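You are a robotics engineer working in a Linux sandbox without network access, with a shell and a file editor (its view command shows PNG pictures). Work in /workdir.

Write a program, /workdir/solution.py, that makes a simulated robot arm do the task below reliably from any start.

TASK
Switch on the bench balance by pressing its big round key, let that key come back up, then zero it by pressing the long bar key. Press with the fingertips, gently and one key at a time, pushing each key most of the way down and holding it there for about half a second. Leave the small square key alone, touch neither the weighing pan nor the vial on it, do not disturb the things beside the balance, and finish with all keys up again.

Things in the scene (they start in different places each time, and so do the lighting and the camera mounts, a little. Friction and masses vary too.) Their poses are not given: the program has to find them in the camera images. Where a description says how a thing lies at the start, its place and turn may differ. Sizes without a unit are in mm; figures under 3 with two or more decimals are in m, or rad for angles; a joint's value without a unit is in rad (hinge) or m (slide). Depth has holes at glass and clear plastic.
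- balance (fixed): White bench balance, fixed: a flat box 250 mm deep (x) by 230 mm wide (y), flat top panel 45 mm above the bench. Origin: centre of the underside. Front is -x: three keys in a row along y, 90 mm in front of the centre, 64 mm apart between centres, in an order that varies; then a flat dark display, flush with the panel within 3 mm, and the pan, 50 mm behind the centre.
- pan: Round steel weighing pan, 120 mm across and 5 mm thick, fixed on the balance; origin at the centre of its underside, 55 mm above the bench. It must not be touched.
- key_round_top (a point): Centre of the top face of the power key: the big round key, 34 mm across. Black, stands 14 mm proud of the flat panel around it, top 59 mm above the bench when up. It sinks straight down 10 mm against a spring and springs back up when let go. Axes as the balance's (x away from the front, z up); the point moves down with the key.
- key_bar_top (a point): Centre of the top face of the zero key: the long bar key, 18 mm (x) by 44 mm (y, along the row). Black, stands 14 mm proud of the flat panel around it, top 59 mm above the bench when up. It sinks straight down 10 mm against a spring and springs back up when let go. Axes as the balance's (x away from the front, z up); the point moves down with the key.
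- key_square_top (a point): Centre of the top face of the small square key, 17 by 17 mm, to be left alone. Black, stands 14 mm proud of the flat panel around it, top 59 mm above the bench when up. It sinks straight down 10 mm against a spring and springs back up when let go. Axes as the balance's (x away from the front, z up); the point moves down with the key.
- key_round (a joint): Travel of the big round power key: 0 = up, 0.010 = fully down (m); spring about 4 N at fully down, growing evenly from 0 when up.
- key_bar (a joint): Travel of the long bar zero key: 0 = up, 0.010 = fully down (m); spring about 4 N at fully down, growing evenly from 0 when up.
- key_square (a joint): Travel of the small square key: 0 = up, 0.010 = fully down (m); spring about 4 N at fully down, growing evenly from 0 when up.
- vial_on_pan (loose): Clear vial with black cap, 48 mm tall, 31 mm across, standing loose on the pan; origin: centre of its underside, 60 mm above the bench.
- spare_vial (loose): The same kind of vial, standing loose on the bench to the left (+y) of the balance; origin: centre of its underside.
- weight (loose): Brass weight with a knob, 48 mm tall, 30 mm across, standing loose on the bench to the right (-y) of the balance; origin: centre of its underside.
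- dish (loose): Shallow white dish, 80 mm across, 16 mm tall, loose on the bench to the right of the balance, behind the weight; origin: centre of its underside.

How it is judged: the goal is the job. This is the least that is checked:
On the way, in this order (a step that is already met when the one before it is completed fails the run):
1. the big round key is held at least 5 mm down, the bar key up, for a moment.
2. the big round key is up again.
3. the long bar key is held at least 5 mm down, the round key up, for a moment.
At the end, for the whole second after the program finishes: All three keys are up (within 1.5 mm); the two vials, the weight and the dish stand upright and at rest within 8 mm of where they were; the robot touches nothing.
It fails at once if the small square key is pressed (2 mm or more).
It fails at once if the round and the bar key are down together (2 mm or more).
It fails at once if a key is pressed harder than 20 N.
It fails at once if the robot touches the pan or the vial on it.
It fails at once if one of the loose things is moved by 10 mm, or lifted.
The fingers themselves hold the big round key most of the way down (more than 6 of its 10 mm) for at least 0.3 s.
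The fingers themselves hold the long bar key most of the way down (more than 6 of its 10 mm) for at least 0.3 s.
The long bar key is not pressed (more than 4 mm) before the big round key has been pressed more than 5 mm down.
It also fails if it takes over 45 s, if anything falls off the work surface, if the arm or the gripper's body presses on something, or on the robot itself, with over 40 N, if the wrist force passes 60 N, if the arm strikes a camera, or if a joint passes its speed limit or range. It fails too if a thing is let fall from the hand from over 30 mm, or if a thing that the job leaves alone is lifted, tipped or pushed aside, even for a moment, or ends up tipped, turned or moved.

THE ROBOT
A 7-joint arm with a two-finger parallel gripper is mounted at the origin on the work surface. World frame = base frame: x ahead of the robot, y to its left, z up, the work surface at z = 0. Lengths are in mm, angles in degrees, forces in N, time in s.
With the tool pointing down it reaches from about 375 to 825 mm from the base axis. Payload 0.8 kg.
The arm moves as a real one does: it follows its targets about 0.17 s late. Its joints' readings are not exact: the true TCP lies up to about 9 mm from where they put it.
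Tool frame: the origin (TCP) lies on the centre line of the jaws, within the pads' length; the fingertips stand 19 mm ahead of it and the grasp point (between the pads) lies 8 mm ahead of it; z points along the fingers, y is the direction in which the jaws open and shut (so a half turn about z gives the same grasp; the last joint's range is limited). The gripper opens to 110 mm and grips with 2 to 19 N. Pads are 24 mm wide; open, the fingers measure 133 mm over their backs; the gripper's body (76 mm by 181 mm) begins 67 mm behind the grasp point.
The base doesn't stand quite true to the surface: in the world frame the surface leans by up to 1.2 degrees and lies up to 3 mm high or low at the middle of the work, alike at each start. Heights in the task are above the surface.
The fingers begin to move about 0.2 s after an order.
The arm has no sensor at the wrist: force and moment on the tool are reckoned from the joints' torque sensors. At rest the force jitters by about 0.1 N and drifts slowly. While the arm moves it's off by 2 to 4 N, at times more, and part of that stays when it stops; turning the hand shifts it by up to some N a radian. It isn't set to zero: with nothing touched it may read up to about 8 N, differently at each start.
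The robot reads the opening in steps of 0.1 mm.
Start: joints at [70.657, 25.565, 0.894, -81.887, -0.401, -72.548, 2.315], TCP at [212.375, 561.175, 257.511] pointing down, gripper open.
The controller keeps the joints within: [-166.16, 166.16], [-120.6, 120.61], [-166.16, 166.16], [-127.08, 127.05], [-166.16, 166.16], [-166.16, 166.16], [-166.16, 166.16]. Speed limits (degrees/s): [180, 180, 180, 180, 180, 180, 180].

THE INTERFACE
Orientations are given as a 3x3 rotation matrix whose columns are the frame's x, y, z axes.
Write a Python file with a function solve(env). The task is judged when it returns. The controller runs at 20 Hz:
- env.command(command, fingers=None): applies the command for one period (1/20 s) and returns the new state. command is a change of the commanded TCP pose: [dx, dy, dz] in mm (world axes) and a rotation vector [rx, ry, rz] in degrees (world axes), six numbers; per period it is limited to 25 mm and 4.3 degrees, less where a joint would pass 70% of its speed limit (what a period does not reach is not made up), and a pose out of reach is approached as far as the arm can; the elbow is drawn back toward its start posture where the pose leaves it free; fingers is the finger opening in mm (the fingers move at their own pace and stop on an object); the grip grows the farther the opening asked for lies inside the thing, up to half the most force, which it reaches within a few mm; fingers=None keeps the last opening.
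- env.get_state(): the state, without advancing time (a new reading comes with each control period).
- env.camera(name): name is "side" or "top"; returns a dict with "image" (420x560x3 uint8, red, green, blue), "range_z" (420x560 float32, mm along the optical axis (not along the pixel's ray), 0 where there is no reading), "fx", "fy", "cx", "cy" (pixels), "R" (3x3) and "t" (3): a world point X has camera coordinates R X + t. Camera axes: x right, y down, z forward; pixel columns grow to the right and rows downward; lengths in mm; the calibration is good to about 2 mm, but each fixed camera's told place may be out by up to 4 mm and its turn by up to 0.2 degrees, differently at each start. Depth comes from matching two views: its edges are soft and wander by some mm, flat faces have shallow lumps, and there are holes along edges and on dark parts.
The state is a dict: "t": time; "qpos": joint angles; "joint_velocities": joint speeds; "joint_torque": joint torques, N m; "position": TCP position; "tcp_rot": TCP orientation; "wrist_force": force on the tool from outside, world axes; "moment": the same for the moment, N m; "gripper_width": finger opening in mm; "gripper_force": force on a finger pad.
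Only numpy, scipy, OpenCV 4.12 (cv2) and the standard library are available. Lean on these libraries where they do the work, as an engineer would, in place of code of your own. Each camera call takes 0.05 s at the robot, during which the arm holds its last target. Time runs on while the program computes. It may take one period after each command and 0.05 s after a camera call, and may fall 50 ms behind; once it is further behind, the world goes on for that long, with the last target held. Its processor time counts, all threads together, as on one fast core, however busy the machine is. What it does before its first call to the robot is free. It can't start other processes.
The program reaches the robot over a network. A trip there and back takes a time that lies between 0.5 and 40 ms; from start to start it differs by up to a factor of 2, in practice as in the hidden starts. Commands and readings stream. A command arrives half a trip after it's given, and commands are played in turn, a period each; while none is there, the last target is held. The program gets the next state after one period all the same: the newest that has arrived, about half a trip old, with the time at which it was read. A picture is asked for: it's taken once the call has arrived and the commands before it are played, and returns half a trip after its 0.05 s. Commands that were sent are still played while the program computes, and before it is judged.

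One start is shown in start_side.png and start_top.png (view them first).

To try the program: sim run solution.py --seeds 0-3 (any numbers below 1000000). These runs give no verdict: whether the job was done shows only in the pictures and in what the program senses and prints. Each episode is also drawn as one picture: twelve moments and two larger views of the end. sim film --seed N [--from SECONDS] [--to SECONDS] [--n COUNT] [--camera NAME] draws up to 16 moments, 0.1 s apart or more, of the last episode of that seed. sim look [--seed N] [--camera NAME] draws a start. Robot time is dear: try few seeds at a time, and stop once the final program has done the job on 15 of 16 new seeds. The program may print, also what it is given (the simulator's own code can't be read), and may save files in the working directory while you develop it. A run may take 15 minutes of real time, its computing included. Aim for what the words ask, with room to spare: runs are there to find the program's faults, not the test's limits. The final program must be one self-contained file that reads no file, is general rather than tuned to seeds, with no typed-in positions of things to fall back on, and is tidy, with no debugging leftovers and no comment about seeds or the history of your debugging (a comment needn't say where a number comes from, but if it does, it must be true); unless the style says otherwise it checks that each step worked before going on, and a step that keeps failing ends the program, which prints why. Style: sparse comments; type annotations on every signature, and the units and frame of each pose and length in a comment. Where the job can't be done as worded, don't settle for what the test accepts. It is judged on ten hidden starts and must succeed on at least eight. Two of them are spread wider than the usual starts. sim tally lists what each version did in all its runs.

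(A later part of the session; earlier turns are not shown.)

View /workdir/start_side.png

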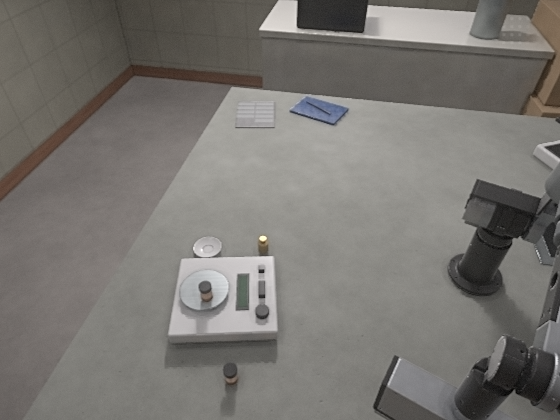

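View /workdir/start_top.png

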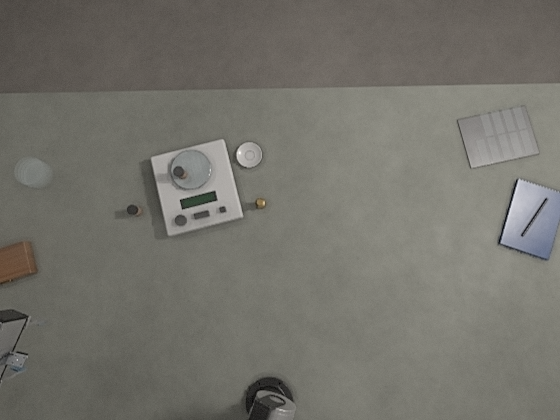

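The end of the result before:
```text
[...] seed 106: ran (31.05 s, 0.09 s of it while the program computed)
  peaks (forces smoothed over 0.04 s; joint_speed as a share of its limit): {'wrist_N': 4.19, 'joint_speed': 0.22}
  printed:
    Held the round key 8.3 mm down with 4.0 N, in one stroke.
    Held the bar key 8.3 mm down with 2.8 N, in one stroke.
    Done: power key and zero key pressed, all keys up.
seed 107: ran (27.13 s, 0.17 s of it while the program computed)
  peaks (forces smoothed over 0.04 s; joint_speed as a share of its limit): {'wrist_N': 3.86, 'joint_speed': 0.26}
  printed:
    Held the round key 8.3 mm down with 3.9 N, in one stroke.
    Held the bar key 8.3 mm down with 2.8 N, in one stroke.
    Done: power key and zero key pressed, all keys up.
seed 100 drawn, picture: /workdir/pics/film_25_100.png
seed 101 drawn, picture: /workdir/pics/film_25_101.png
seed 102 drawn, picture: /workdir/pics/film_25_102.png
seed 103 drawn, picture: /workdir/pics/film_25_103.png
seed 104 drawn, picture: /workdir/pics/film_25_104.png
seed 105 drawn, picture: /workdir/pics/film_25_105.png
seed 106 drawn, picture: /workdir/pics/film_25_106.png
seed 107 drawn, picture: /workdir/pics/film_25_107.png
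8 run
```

```bash
cd /workdir; sim run solution.py --seeds 108-115 | grep -v drawn; python - <<'E'
import cv2,glob,numpy as np
t=[]
for s in range(100,116):
    im=cv2.imread(sorted(glob.glob(f'pics/film_*_{s}.png'))[-1])
    a=cv2.resize(im[50:190,60:240],None,fx=2,fy=2,interpolation=cv2.INTER_CUBIC); b=im[675+100:675+380,600+120:600+480]
    x=np.hstack([a,b]); cv2.putText(x,str(s),(5,20),0,.7,(0,255,255),2); t.append(x)
for k in (0,1): cv2.imwrite(f'e{k}.png',np.vstack([np.hstack(t[8*k+i:8*k+i+2]) for i in range(0,8,2)]))
E
sim film --seed 107 --from 8 --to 24 --n 16; sim tally
```

View /workdir/e0.png

View /workdir/e1.png

```bash
cd /workdir; cat solution.py
```

```text
seed 108: ran (31.19 s, 0.14 s of it while the program computed)
  peaks (forces smoothed over 0.04 s; joint_speed as a share of its limit): {'wrist_N': 4.5, 'joint_speed': 0.21}
  printed:
    Held the round key 8.3 mm down with 3.6 N, in one stroke.
    Held the bar key 8.4 mm down with 4.4 N, in one stroke.
    Done: power key and zero key pressed, all keys up.
seed 109: ran (30.56 s, 0.14 s of it while the program computed)
  peaks (forces smoothed over 0.04 s; joint_speed as a share of its limit): {'wrist_N': 5.08, 'joint_speed': 0.21}
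  printed:
    Held the round key 8.3 mm down with 2.7 N, in one stroke.
    Held the bar key 7.9 mm down with 4.1 N, in one stroke.
    Done: power key and zero key pressed, all keys up.
seed 110: ran (30.58 s, 0.15 s of it while the program computed)
  peaks (forces smoothed over 0.04 s; joint_speed as a share of its limit): {'wrist_N': 4.4, 'joint_speed': 0.23}
  printed:
    Held the round key 7.9 mm down with 2.9 N, in one stroke.
    Held the bar key 8.0 mm down with 3.0 N, in one stroke.
    Done: power key and zero key pressed, all keys up.
seed 111: ran (29.38 s, 0.23 s of it while the program computed)
  peaks (forces smoothed over 0.04 s; joint_speed as a share of its limit): {'wrist_N': 4.26, 'joint_speed': 0.2}
  printed:
    Held the round key 8.3 mm down with 2.8 N, in one stroke.
    Held the bar key 8.3 mm down with 3.9 N, in one stroke.
    Done: power key and zero key pressed, all keys up.
seed 112: ran (30.44 s, 0.16 s of it while the program computed)
  peaks (forces smoothed over 0.04 s; joint_speed as a share of its limit): {'wrist_N': 3.99, 'joint_speed': 0.23}
  printed:
    Held the round key 8.3 mm down with 3.4 N, in one stroke.
    Held the bar key 8.3 mm down with 1.9 N, in one stroke.
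    Done: power key and zero key pressed, all keys up.
seed 113: ran (29.97 s, 0.12 s of it while the program computed)
  peaks (forces smoothed over 0.04 s; joint_speed as a share of its limit): {'wrist_N': 4.38, 'joint_speed': 0.19}
  printed:
    Held the round key 8.3 mm down with 3.3 N, in one stroke.
    Held the bar key 8.3 mm down with 3.4 N, in one stroke.
    Done: power key and zero key pressed, all keys up.
seed 114: ran (28.72 s, 0.1 s of it while the program computed)
  peaks (forces smoothed over 0.04 s; joint_speed as a share of its limit): {'wrist_N': 4.63, 'joint_speed': 0.24}
  printed:
    Held the round key 8.0 mm down with 3.0 N, in one stroke.
    Held the bar key 8.1 mm down with 3.2 N, in one stroke.
    Done: power key and zero key pressed, all keys up.
seed 115: ran (28.24 s, 0.13 s of it while the program computed)
  peaks (forces smoothed over 0.04 s; joint_speed as a share of its limit): {'wrist_N': 4.7, 'joint_speed': 0.22}
  printed:
    Held the round key 8.1 mm down with 3.3 N, in one stroke.
    Held the bar key 8.1 mm down with 3.0 N, in one stroke.
    Done: power key and zero key pressed, all keys up.
8 run
picture: /workdir/pics/part_0_107.png
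version 1, cap.py: 4 runs, on seeds 0-3; peak wrist force 0 N, highest fall 0 mm, largest shift of a thing to be left alone 0 mm
version 2, exp.py: 2 runs, on seeds 4-5; peak wrist force 17 N, highest fall 0 mm, largest shift of a thing to be left alone 0 mm
version 3, exp.py: 3 runs, on seeds 5-7; peak wrist force 9 N, highest fall 0 mm, largest shift of a thing to be left alone 0 mm
version 4, dev.py: 4 runs, on seeds 8-11; peak wrist force 8 N, highest fall 0 mm, largest shift of a thing to be left alone 0 mm
version 5, dev.py: 4 runs, on seeds 12-15; peak wrist force 8 N, highest fall 0 mm, largest shift of a thing to be left alone 0 mm
version 6, solution.py as it stands: 16 runs, on seeds 100-115; peak wrist force 5 N, highest fall 0 mm, largest shift of a thing to be left alone 0 mm
```

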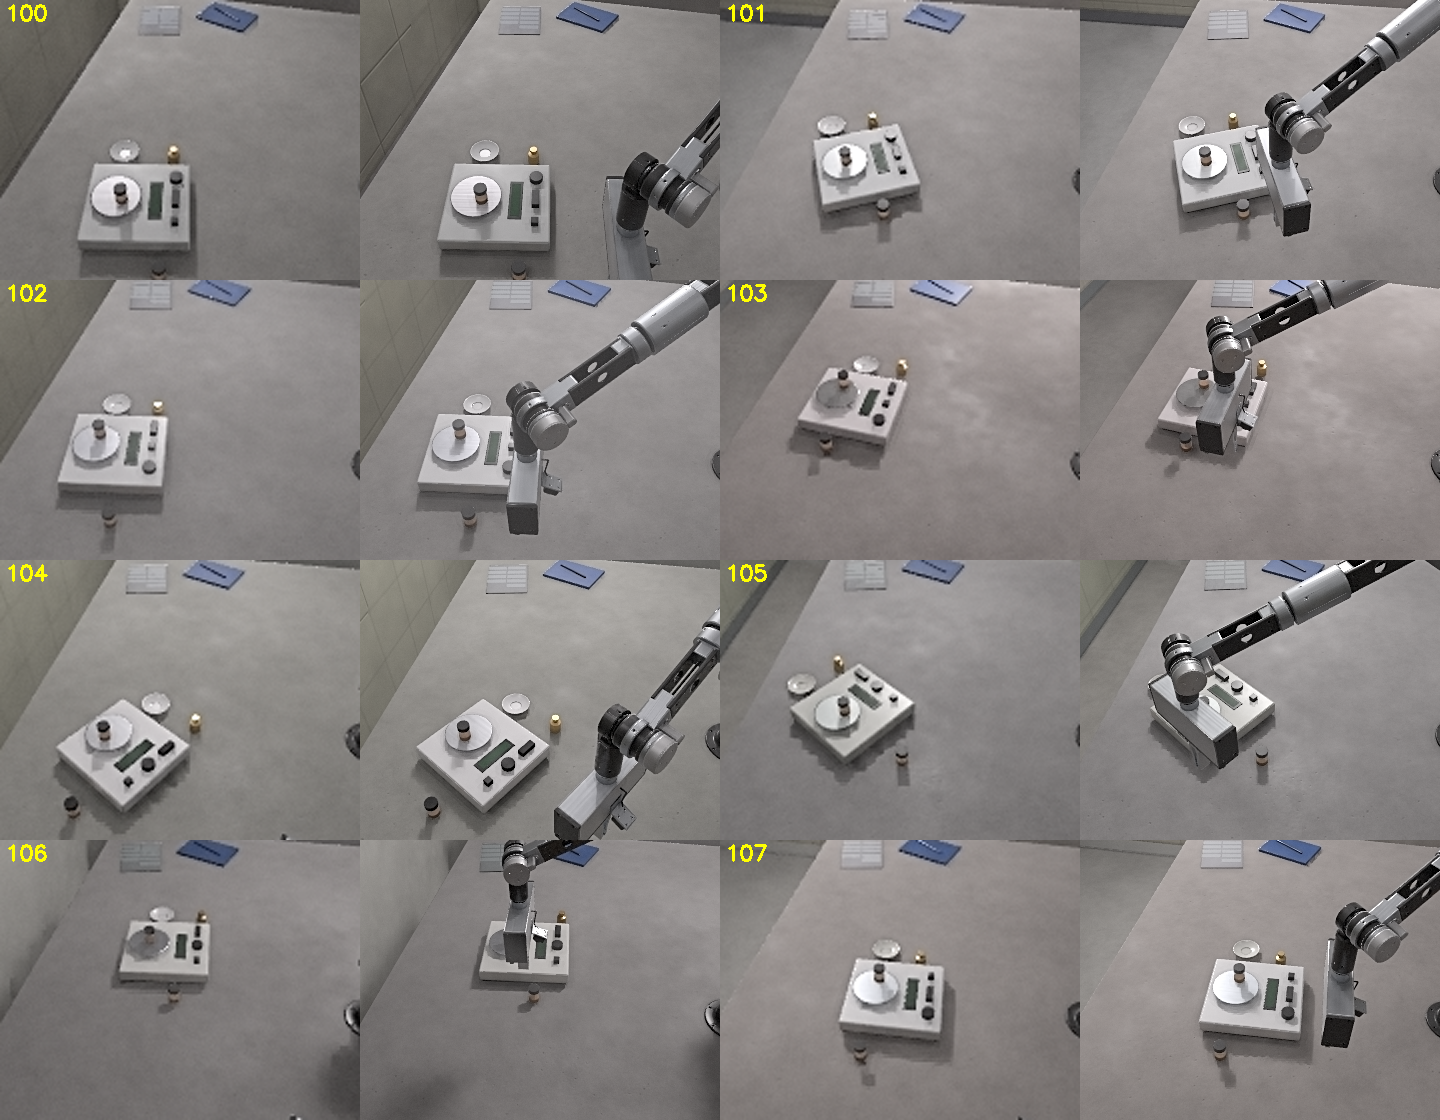

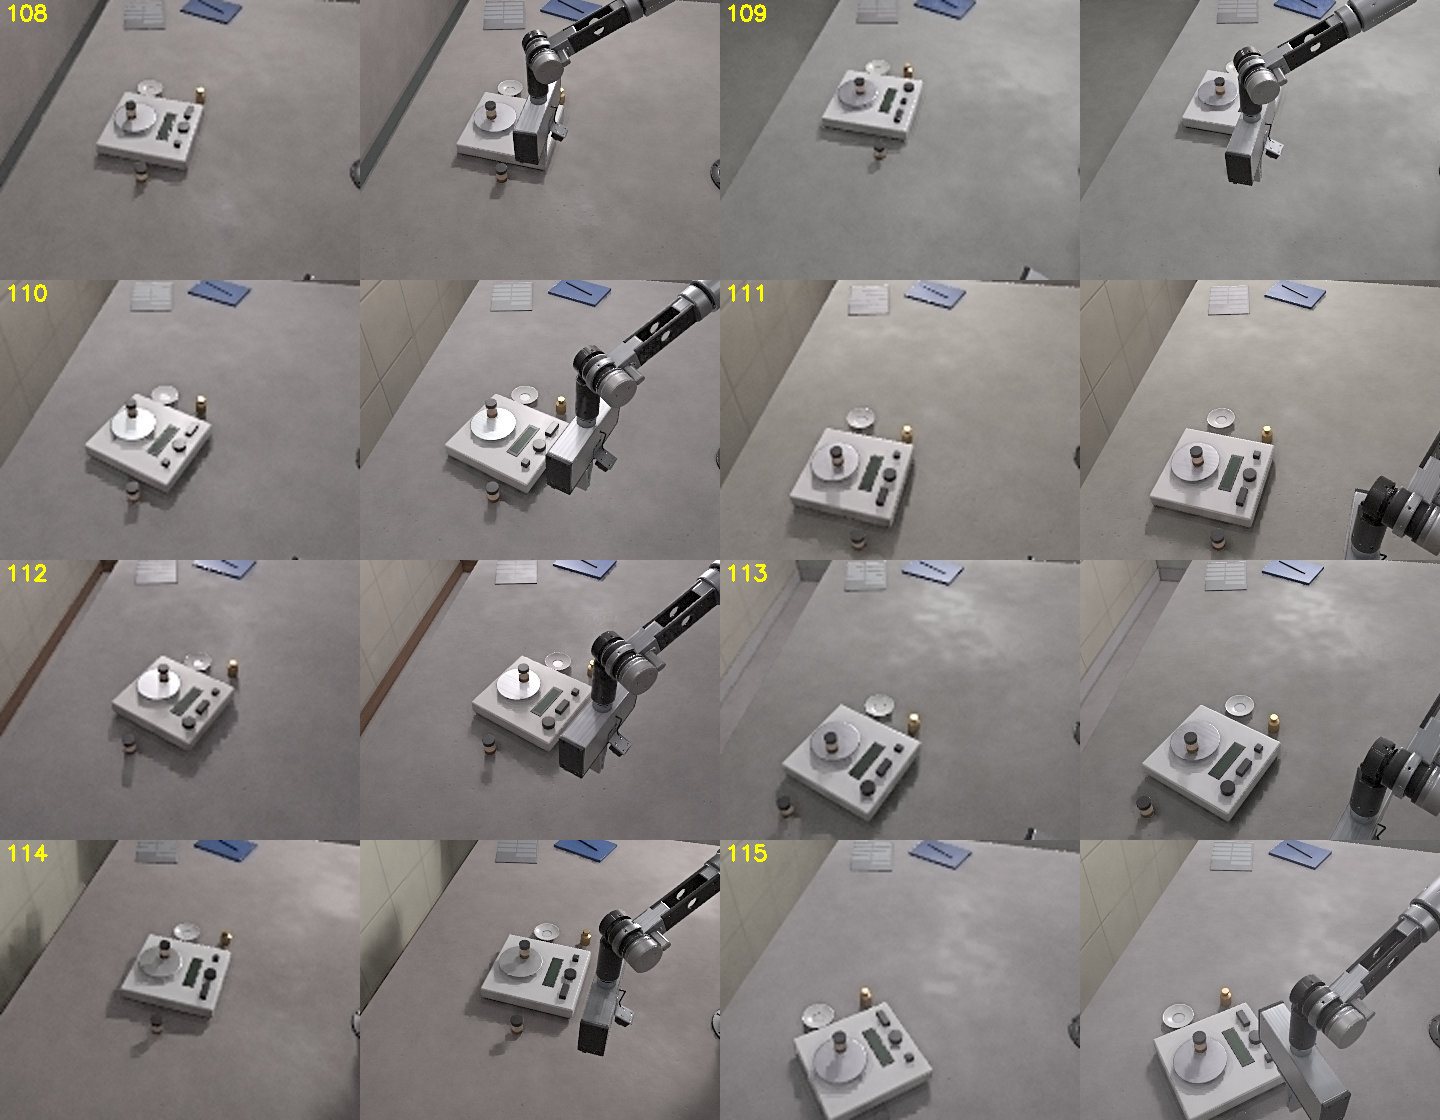

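```text
"""Switch a bench balance on (round key), then zero it (bar key).

The top camera finds the keys. Neither the joint readings nor the force are exact enough to set
the depth of a press, so above each key the cameras measure the hand against the balance's panel.
"""
from __future__ import annotations

import itertools
from dataclasses import dataclass
from typing import Any, Callable, TypeVar

import cv2
import numpy as np
from scipy import ndimage, optimize, stats
from scipy.spatial.transform import Rotation

# Balance frame, mm: x away from the front, y along the key row, heights above the bench.
BOX_SIZE = (250.0, 230.0)
PANEL_HEIGHT = 45.0
KEY_HEIGHT = 59.0
KEY_ROW_X = -90.0
KEY_SLOTS_Y = (-64.0, 0.0, 64.0)
KEY_HALF_SIZE = {"round": (17.0, 17.0), "bar": (9.0, 22.0), "square": (8.5, 8.5)}
KEY_TRAVEL = 10.0
PAN_X = 50.0

# Hand, mm along the fingers from the TCP.
TIP_AHEAD = 19.0
BODY_TOP_BEHIND = 152.8  # flat top of the gripper's body, measured by contact with the keys' end stops

# Fingertip levels, mm above the top of a key that is up.
TRAVEL_LEVEL = 150.0
HOVER_LEVEL = 25.0
READY_LEVEL = 5.0
PRESSED_LEVEL = -8.4

PERIOD = 0.05  # s
HOLD_TIME = 0.5  # s
PEAK_SPEED = 320.0  # mm/s
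PEAK_TURN_RATE = 60.0  # degrees/s
SPRING_FORCE = 1.5  # N, least rise that shows the key's spring
STOP_FORCE = 6.5  # N, rise that only a hard stop gives
ATTEMPTS = 3

T = TypeVar("T")


class Failure(Exception):
    """A step did not work; the message says why."""


@dataclass
class View:
    """Several frames of one camera, averaged."""

    grey: np.ndarray
    points: np.ndarray  # per pixel, world frame, mm; NaN where there is no depth
    projection: np.ndarray  # 3x4, world mm to pixels

    def sample(self, picture: np.ndarray, points: np.ndarray) -> np.ndarray:
        """Values of a picture where the points (world frame, mm) appear."""
        uvw = points @ self.projection[:, :3].T + self.projection[:, 3]
        rows_cols = [uvw[..., 1] / uvw[..., 2], uvw[..., 0] / uvw[..., 2]]
        return ndimage.map_coordinates(picture, rows_cols, order=1, mode="nearest")


@dataclass
class Balance:
    origin: np.ndarray  # centre of the underside, world frame, mm
    axes: np.ndarray  # columns: the balance's axes in the world frame
    keys: dict[str, np.ndarray]  # centre of each key's top when up, world frame, mm


def look(env: Any, camera: str) -> View:
    frames = [env.camera(camera) for _ in range(4)]
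    cam = frames[0]
    depths = np.stack([f["range_z"] for f in frames])
    count = (depths > 0).sum(axis=0)
    depth = np.where(count > 0, depths.sum(axis=0) / np.maximum(count, 1), np.nan)
    rows, cols = np.indices(depth.shape)
    rays = np.dstack([(cols - cam["cx"]) / cam["fx"], (rows - cam["cy"]) / cam["fy"], np.ones(depth.shape)])
    intrinsics = np.array([[cam["fx"], 0, cam["cx"]], [0, cam["fy"], cam["cy"]], [0, 0, 1]])
    grey = np.mean([cv2.cvtColor(f["image"], cv2.COLOR_RGB2GRAY) for f in frames], axis=0)
    points = (rays * depth[..., None] - cam["t"]) @ cam["R"]
    return View(grey, points, intrinsics @ np.column_stack([cam["R"], cam["t"]]))


def fit_bench(view: View) -> np.ndarray:
    """Bench plane (a, b, c) with z = a x + b y + c, world frame, mm."""
    points = view.points[::4, ::4].reshape(-1, 3)
    points = points[(np.abs(points[:, 2]) < 30) & (np.hypot(points[:, 0], points[:, 1]) < 900)]
    if len(points) < 500:
        raise Failure("the bench is not in view")
    design = np.column_stack([points[:, :2], np.ones(len(points))])
    keep = np.ones(len(points), bool)
    for limit in (12.0, 6.0, 4.0, 4.0):
        plane = np.linalg.lstsq(design[keep], points[keep, 2], rcond=None)[0]
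        keep = np.abs(design @ plane - points[:, 2]) < limit
    return plane


def balance_frame(pose: np.ndarray, plane: np.ndarray) -> tuple[np.ndarray, np.ndarray]:
    """Origin (world frame, mm) and axes of a balance standing at pose = (x mm, y mm, yaw rad)."""
    up = np.array([-plane[0], -plane[1], 1.0])
    up /= np.linalg.norm(up)
    left = np.cross(up, [np.cos(pose[2]), np.sin(pose[2]), 0.0])
    left /= np.linalg.norm(left)
    origin = np.array([pose[0], pose[1], plane @ [pose[0], pose[1], 1.0]])
    return origin, np.column_stack([np.cross(left, up), left, up])


def box_poses(view: View, height: np.ndarray) -> list[np.ndarray]:
    """Poses (x mm, y mm, yaw rad; world frame) of raised boxes of the balance's size, pan to the back."""
    raised = ndimage.binary_fill_holes((height > 28) & (height < 75)).astype(np.uint8)
    raised = cv2.morphologyEx(raised, cv2.MORPH_OPEN, cv2.getStructuringElement(cv2.MORPH_ELLIPSE, (17, 17)))
    labels = ndimage.label(raised)[0] * np.isfinite(height)
    poses = []
    for label in np.flatnonzero(np.bincount(labels.ravel())[1:] > 1500) + 1:
        xy, heights = view.points[labels == label][:, :2], height[labels == label]
        centre, size, angle = cv2.minAreaRect(xy.astype(np.float32))
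        if np.abs(np.sort(size) - np.sort(BOX_SIZE)).max() > 35:
            continue
        yaws = np.radians(angle + 90.0 * np.arange(4))
        pans = centre + PAN_X * np.column_stack([np.cos(yaws), np.sin(yaws)])
        pan_heights = [heights[np.linalg.norm(xy - pan, axis=1) < 55].mean() for pan in pans]
        poses.append(np.array([*centre, yaws[np.argmax(pan_heights)]]))
    return poses


def key_pattern(order: tuple[str, ...], x: np.ndarray, y: np.ndarray) -> np.ndarray:
    """Soft mask of the key tops at x, y (balance frame, mm)."""
    pattern = np.zeros(x.shape)
    for name, slot in zip(order, KEY_SLOTS_Y):
        dx, dy = np.abs(x - KEY_ROW_X), np.abs(y - slot)
        half_x, half_y = KEY_HALF_SIZE[name]
        outside = np.hypot(dx, dy) - half_x if name == "round" else np.maximum(dx - half_x, dy - half_y)
        pattern += np.clip(0.5 - outside / 5.0, 0.0, 1.0)
    return pattern


def find_balance(view: View) -> Balance:
    """Find the box by its depth, then fit the row of dark, raised keys in each possible order."""
    plane = fit_bench(view)
    height = view.points[..., 2] - view.points[..., :2] @ plane[:2] - plane[2]
    relief = np.clip(np.nan_to_num(height, nan=PANEL_HEIGHT), PANEL_HEIGHT - 4, KEY_HEIGHT + 4)
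    x, y = np.mgrid[KEY_ROW_X - 22:KEY_ROW_X + 23:2, -96:97:2].reshape(2, -1)
    strip = np.column_stack([x, y, np.full(x.shape, KEY_HEIGHT)])

    def mismatch(shift: np.ndarray, start: np.ndarray, pattern: np.ndarray) -> float:
        origin, axes = balance_frame(start + shift * [1, 1, 0.01], plane)
        points = origin + strip @ axes.T
        dark = -np.corrcoef(view.sample(view.grey, points), pattern)[0, 1]
        raised = np.corrcoef(view.sample(relief, points), pattern)[0, 1]
        return 1.0 - (dark + raised) / 2

    fits = []
    simplex = np.vstack([np.zeros(3), 3.0 * np.eye(3)])
    for start, order in itertools.product(box_poses(view, height), itertools.permutations(KEY_HALF_SIZE)):
        fit = optimize.minimize(mismatch, np.zeros(3), (start, key_pattern(order, x, y)), "Nelder-Mead",
                                options={"initial_simplex": simplex, "xatol": 0.2, "fatol": 1e-3})
        fits.append((fit.fun, order, start + fit.x * [1, 1, 0.01]))
    if not fits:
        raise Failure("no box of the balance's size is in view")
    fits.sort(key=lambda fit: fit[0])
    cost, order, pose = fits[0]
    if not (cost < 0.5 and fits[1][0] - cost > 0.04):
        raise Failure("the keys cannot be told apart")
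    origin, axes = balance_frame(pose, plane)
    keys = {name: origin + axes @ [KEY_ROW_X, slot, KEY_HEIGHT] for name, slot in zip(order, KEY_SLOTS_Y)}
    return Balance(origin, axes, keys)


def panel_offset(view: View, balance: Balance) -> float:
    """How much higher (mm) this camera sees the bare panel than the fitted balance has it."""
    x, y, z = ((view.points.reshape(-1, 3) - balance.origin) @ balance.axes).T
    bare = (np.abs(x) < 112) & (np.abs(y) < 100) & (np.abs(z - PANEL_HEIGHT) < 18)
    bare &= (np.hypot(x - PAN_X, y) > 75) & (x > KEY_ROW_X + 26) & ((x > -23) | (np.abs(y) > 62))
    if bare.sum() < 300:
        raise Failure("the balance's panel is hidden")
    return float(stats.trim_mean(z[bare], 0.1)) - PANEL_HEIGHT


def key_height(view: View, balance: Balance, name: str) -> float:
    """Height (mm) of the middle of a key above the fitted panel, as the blurred depth shows it."""
    local = (view.points.reshape(-1, 3) - balance.keys[name]) @ balance.axes
    on_key = (np.abs(local[:, :2]) < 0.7 * np.array(KEY_HALF_SIZE[name])).all(axis=1)
    if on_key.sum() < 4:
        raise Failure(f"the {name} key is hidden")
    return float(np.median(local[on_key, 2])) + KEY_HEIGHT - PANEL_HEIGHT


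def sight_hand(view: View, state: dict[str, Any], offset: float) -> tuple[float, float]:
    """Seen minus reported place of the hand, mm: across it (tool x), and upward less the panel offset (mm)."""
    x, y, z = ((view.points.reshape(-1, 3) - state["position"]) @ state["tcp_rot"]).T
    rise = -z - BODY_TOP_BEHIND - offset
    face = (np.abs(x) < 40) & (np.abs(y) > 30) & (np.abs(y) < 80) & (np.abs(rise) < 17)
    if face.sum() >= 60:
        face &= np.abs(rise - np.median(rise[face])) < 4
    if face.sum() < 60:
        raise Failure("the top of the hand is hidden")
    near, far = np.percentile(x[face], [3, 97])
    if not 26 < far - near < 46:
        raise Failure("the top of the hand does not have its known width")
    across = (near + far) / 2
    return float(across), float(rise[face & (np.abs(x - across) < 11)].mean())


def retry(step: Callable[[], T]) -> T:
    for _ in range(ATTEMPTS - 1):
        try:
            return step()
        except Failure as failure:
            print(f"Trying again: {failure}.")
    return step()


def ease(seconds: float) -> np.ndarray:
    """Minimum-jerk progress up to 1, one value per period; its peak rate is 1.875 times its mean."""
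    u = np.linspace(0.0, 1.0, int(np.ceil(seconds / PERIOD)) + 1)[1:]
    return u**3 * (10 - 15 * u + 6 * u**2)


class Arm:
    """Moves the shut hand. Positions are of the TCP as the joints report it, world frame, mm."""

    def __init__(self, env: Any) -> None:
        self.env = env
        self.state = env.get_state()
        self.target = np.array(self.state["position"])
        self.rotation = Rotation.from_matrix(self.state["tcp_rot"])

    def step(self, position: np.ndarray, rotation: Rotation) -> None:
        turn = (rotation * self.rotation.inv()).as_rotvec(degrees=True)
        self.state = self.env.command(np.concatenate([position - self.target, turn]), 0.0)
        self.target, self.rotation = position, rotation

    def wait(self, seconds: float) -> None:
        for _ in range(round(seconds / PERIOD)):
            self.step(self.target, self.rotation)

    def move(self, position: np.ndarray, rotation: Rotation, least_time: float = 0.8) -> None:
        """Go to a pose, curving round the base so as to stay within reach."""
        start, start_rotation = self.target, self.rotation
        turn = (rotation * start_rotation.inv()).as_rotvec(degrees=True)
        radii = [np.hypot(*start[:2]), np.hypot(*position[:2])]
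        seconds = 1.875 * max(np.linalg.norm(position - start) / PEAK_SPEED, np.linalg.norm(turn) / PEAK_TURN_RATE)
        for u in ease(max(seconds, least_time)):
            point = start + u * (position - start)
            point[:2] *= np.interp(u, [0, 1], radii) / np.hypot(*point[:2])
            self.step(point, Rotation.from_rotvec(u * turn, degrees=True) * start_rotation)

    def rest(self) -> None:
        """Wait, for 5 s at most, while the elbow drifts back to its posture after a move."""
        for _ in range(10):
            before = np.array(self.state["qpos"])
            self.wait(0.5)
            if np.abs(self.state["qpos"] - before).max() < 0.35:
                return

    def settle(self) -> None:
        """Come to rest on the target, making up for motion that the controller dropped."""
        goal, goal_rotation = self.target, self.rotation
        for _ in range(ATTEMPTS):
            self.rest()
            reached, rotation = np.array(self.state["position"]), Rotation.from_matrix(self.state["tcp_rot"])
            self.target, self.rotation = reached, rotation
            if np.linalg.norm(goal - reached) < 2.0 and (goal_rotation * rotation.inv()).magnitude() < 0.01:
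                return
            self.move(goal, goal_rotation)
        raise Failure("the arm does not reach its target")


class Job:
    def __init__(self, env: Any) -> None:
        self.env = env
        self.arm = Arm(env)
        self.first_views = {camera: look(env, camera) for camera in ("top", "side")}
        top = self.first_views["top"]
        self.balance = find_balance(top)
        self.up = self.balance.axes[:, 2]
        # The hand's long side lies along the key row, clear of the pan, and its pads lie across the bar key.
        self.hand_rotation = Rotation.from_matrix(self.balance.axes @ np.diag([1.0, -1.0, -1.0]))
        self.heights_when_up = {name: key_height(top, self.balance, name) for name in self.balance.keys}

    def sight(self, camera: str) -> tuple[float, float]:
        """The hand's error as one camera sees it, mm: along the balance's x and z."""
        offset = panel_offset(self.first_views[camera], self.balance)
        return sight_hand(look(self.env, camera), self.env.get_state(), offset)

    def hand_error(self) -> np.ndarray:
        """True minus reported place of the hand relative to the balance, world axes, mm."""
        across, top_rise = self.sight("top")
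        try:
            side_rise = self.sight("side")[1]
        except Failure as failure:
            print(f"Going by the top camera alone; in the side view {failure}.")
            side_rise = top_rise
        if abs(top_rise - side_rise) > 5.0:
            raise Failure("the cameras disagree on the height of the hand")
        return self.balance.axes @ [across, 0.0, (2 * top_rise + side_rise) / 3]

    def level(self, touch: np.ndarray) -> float:
        """Fingertip level (mm) above a key; touch is the TCP position (world frame, mm) at first contact."""
        return float((self.arm.state["position"] - touch) @ self.up)

    def force(self) -> float:
        """Upward force on the hand, N, not zeroed."""
        return float(self.arm.state["wrist_force"] @ self.up)

    def push(self, path: np.ndarray, limit: float) -> bool:
        """Sink along a path (mm below the present target); at the limit (N), ease off and return True."""
        arm, start = self.arm, self.arm.target
        for depth in path:
            arm.step(start - depth * self.up, arm.rotation)
            if self.force() > limit:
                arm.step(arm.state["position"] + (KEY_TRAVEL + PRESSED_LEVEL) * self.up, arm.rotation)
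                return True
        return False

    def push_and_hold(self, name: str, touch: np.ndarray) -> None:
        """Press from just above the key; touch is the TCP position (world frame, mm) at first contact."""
        unloaded = self.force()
        stroke = (self.level(touch) - PRESSED_LEVEL) * ease(1.2)
        hold = np.full(round(HOLD_TIME / PERIOD), stroke[-1])
        at_stop = self.push(np.concatenate([stroke, hold]), unloaded + STOP_FORCE)
        pressed = self.force() - unloaded > SPRING_FORCE and self.level(touch) < -0.7 * KEY_TRAVEL
        if not (at_stop or pressed):
            # The force error can mask the spring; the end stop is unmistakable and lies above the panel.
            at_stop = self.push(np.arange(0.1, 4.0, 0.1), self.force() + 3.5)
            if not at_stop:
                raise Failure(f"the fingertips missed the {name} key")
        if at_stop:
            if self.level(touch) > -0.5 * KEY_TRAVEL:
                raise Failure(f"the {name} key does not go down")
            self.arm.wait(HOLD_TIME)
        how = "after meeting its end stop" if at_stop else "in one stroke"
        print(f"Held the {name} key {-self.level(touch):.1f} mm down with {self.force() - unloaded:.1f} N, {how}.")

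    def press(self, name: str) -> None:
        arm = self.arm
        touch = self.balance.keys[name] + TIP_AHEAD * self.up
        arm.move(touch + HOVER_LEVEL * self.up, self.hand_rotation)
        arm.settle()
        touch = touch - self.hand_error()
        arm.move(touch + READY_LEVEL * self.up, self.hand_rotation)
        arm.settle()
        try:
            self.push_and_hold(name, touch)
        finally:
            arm.move(arm.target + (HOVER_LEVEL - PRESSED_LEVEL) * self.up, self.hand_rotation)

    def check_keys_up(self) -> None:
        view = look(self.env, "top")
        for name, height in self.heights_when_up.items():
            if abs(key_height(view, self.balance, name) - height) > 4.0:
                raise Failure(f"the {name} key is not seen to be up")

    def operate(self, name: str) -> None:
        """Press a key, then swing the hand out of the top camera's way to see that all keys are up."""
        arm = self.arm
        above = self.balance.keys[name] + (TIP_AHEAD + TRAVEL_LEVEL) * self.up
        arm.move(above, self.hand_rotation)
        if arm.state["gripper_width"] > 3.0:
            raise Failure("the fingers did not shut")
        try:
            retry(lambda: self.press(name))
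        finally:
            arm.move(above, self.hand_rotation)
        arm.move(Rotation.from_euler("z", 35, degrees=True).apply(above), self.hand_rotation)
        arm.wait(0.2)
        retry(self.check_keys_up)


def solve(env: Any) -> None:
    try:
        job = retry(lambda: Job(env))
        job.operate("round")
        job.operate("bar")
    except Failure as failure:
        print(f"Stopped: {failure}.")
    else:
        print("Done: power key and zero key pressed, all keys up.")
```

```bash
cd /workdir; python - <<'E'
import cv2,glob,numpy as np
t=[]
for s in range(100,116):
    im=cv2.imread(sorted(glob.glob(f'pics/film_*_{s}.png'))[-1])
    fr=lambda k: im[(k//4)*225:(k//4+1)*225,(k%4)*300:(k%4+1)*300]
    x=np.hstack([cv2.resize(fr(k)[70:185,90:205],None,fx=2.3,fy=2.3,interpolation=cv2.INTER_CUBIC) for k in (0,4,9)])
    cv2.putText(x,str(s),(5,20),0,.7,(0,255,255),2); t.append(x)
cv2.imwrite('e0.png',np.vstack([np.hstack(t[i:i+2]) for i in range(0,16,2)]))
E
```

View /workdir/e0.png

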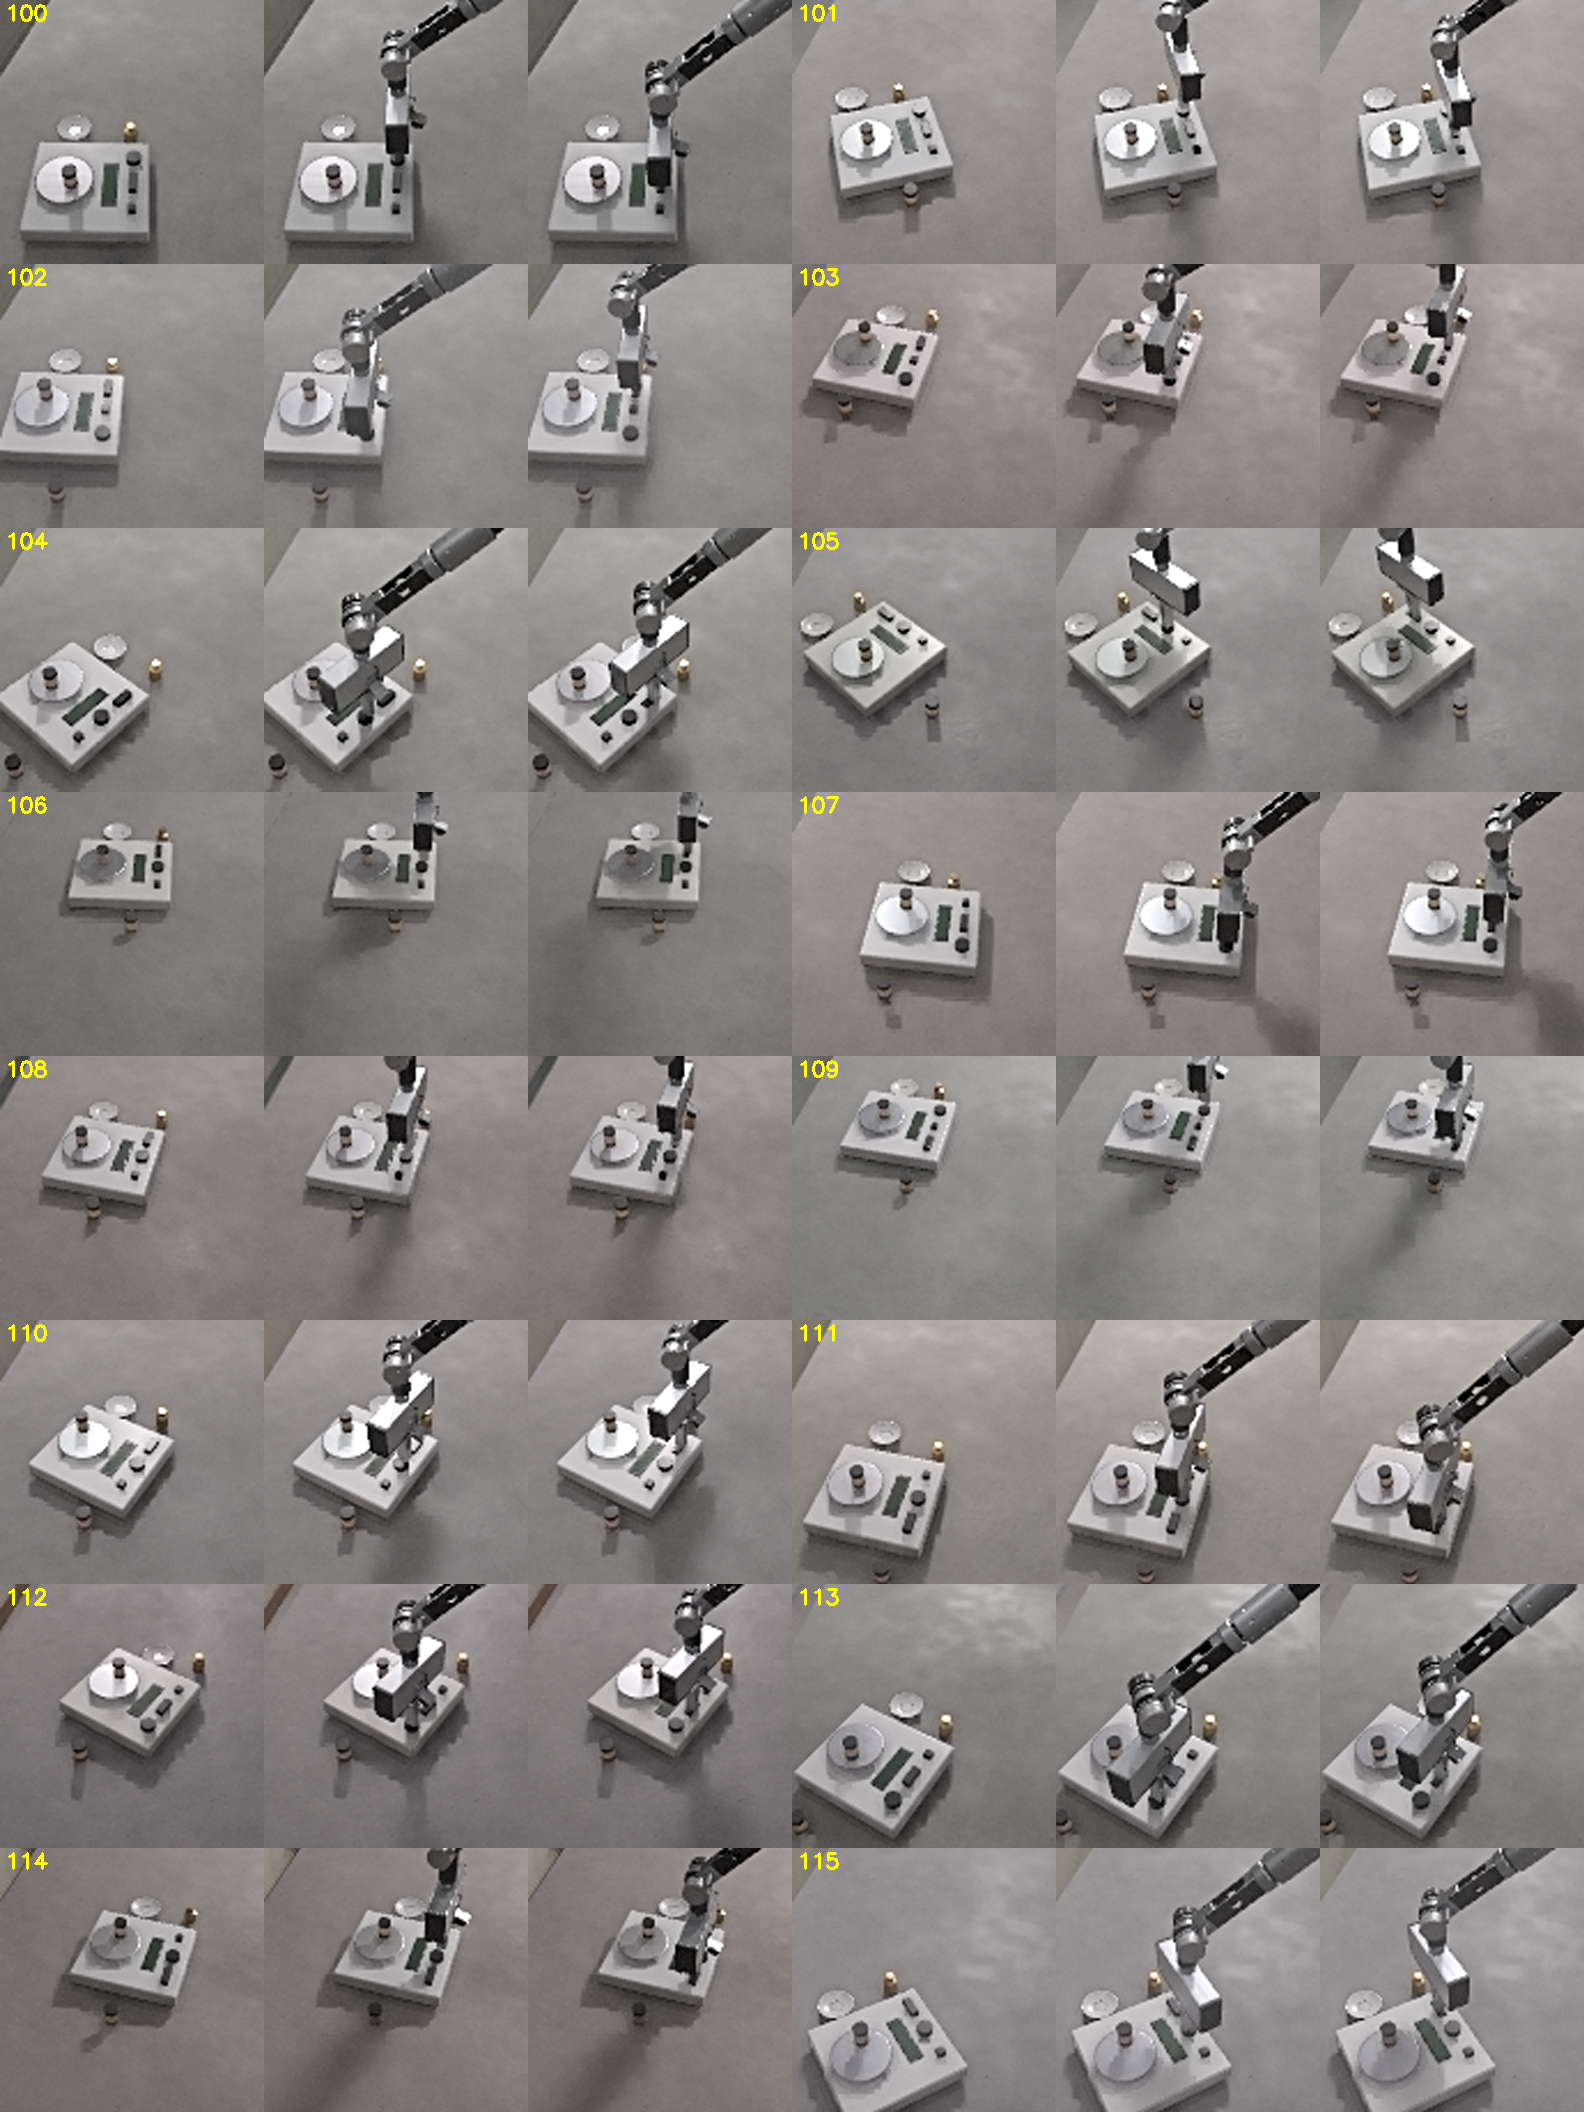

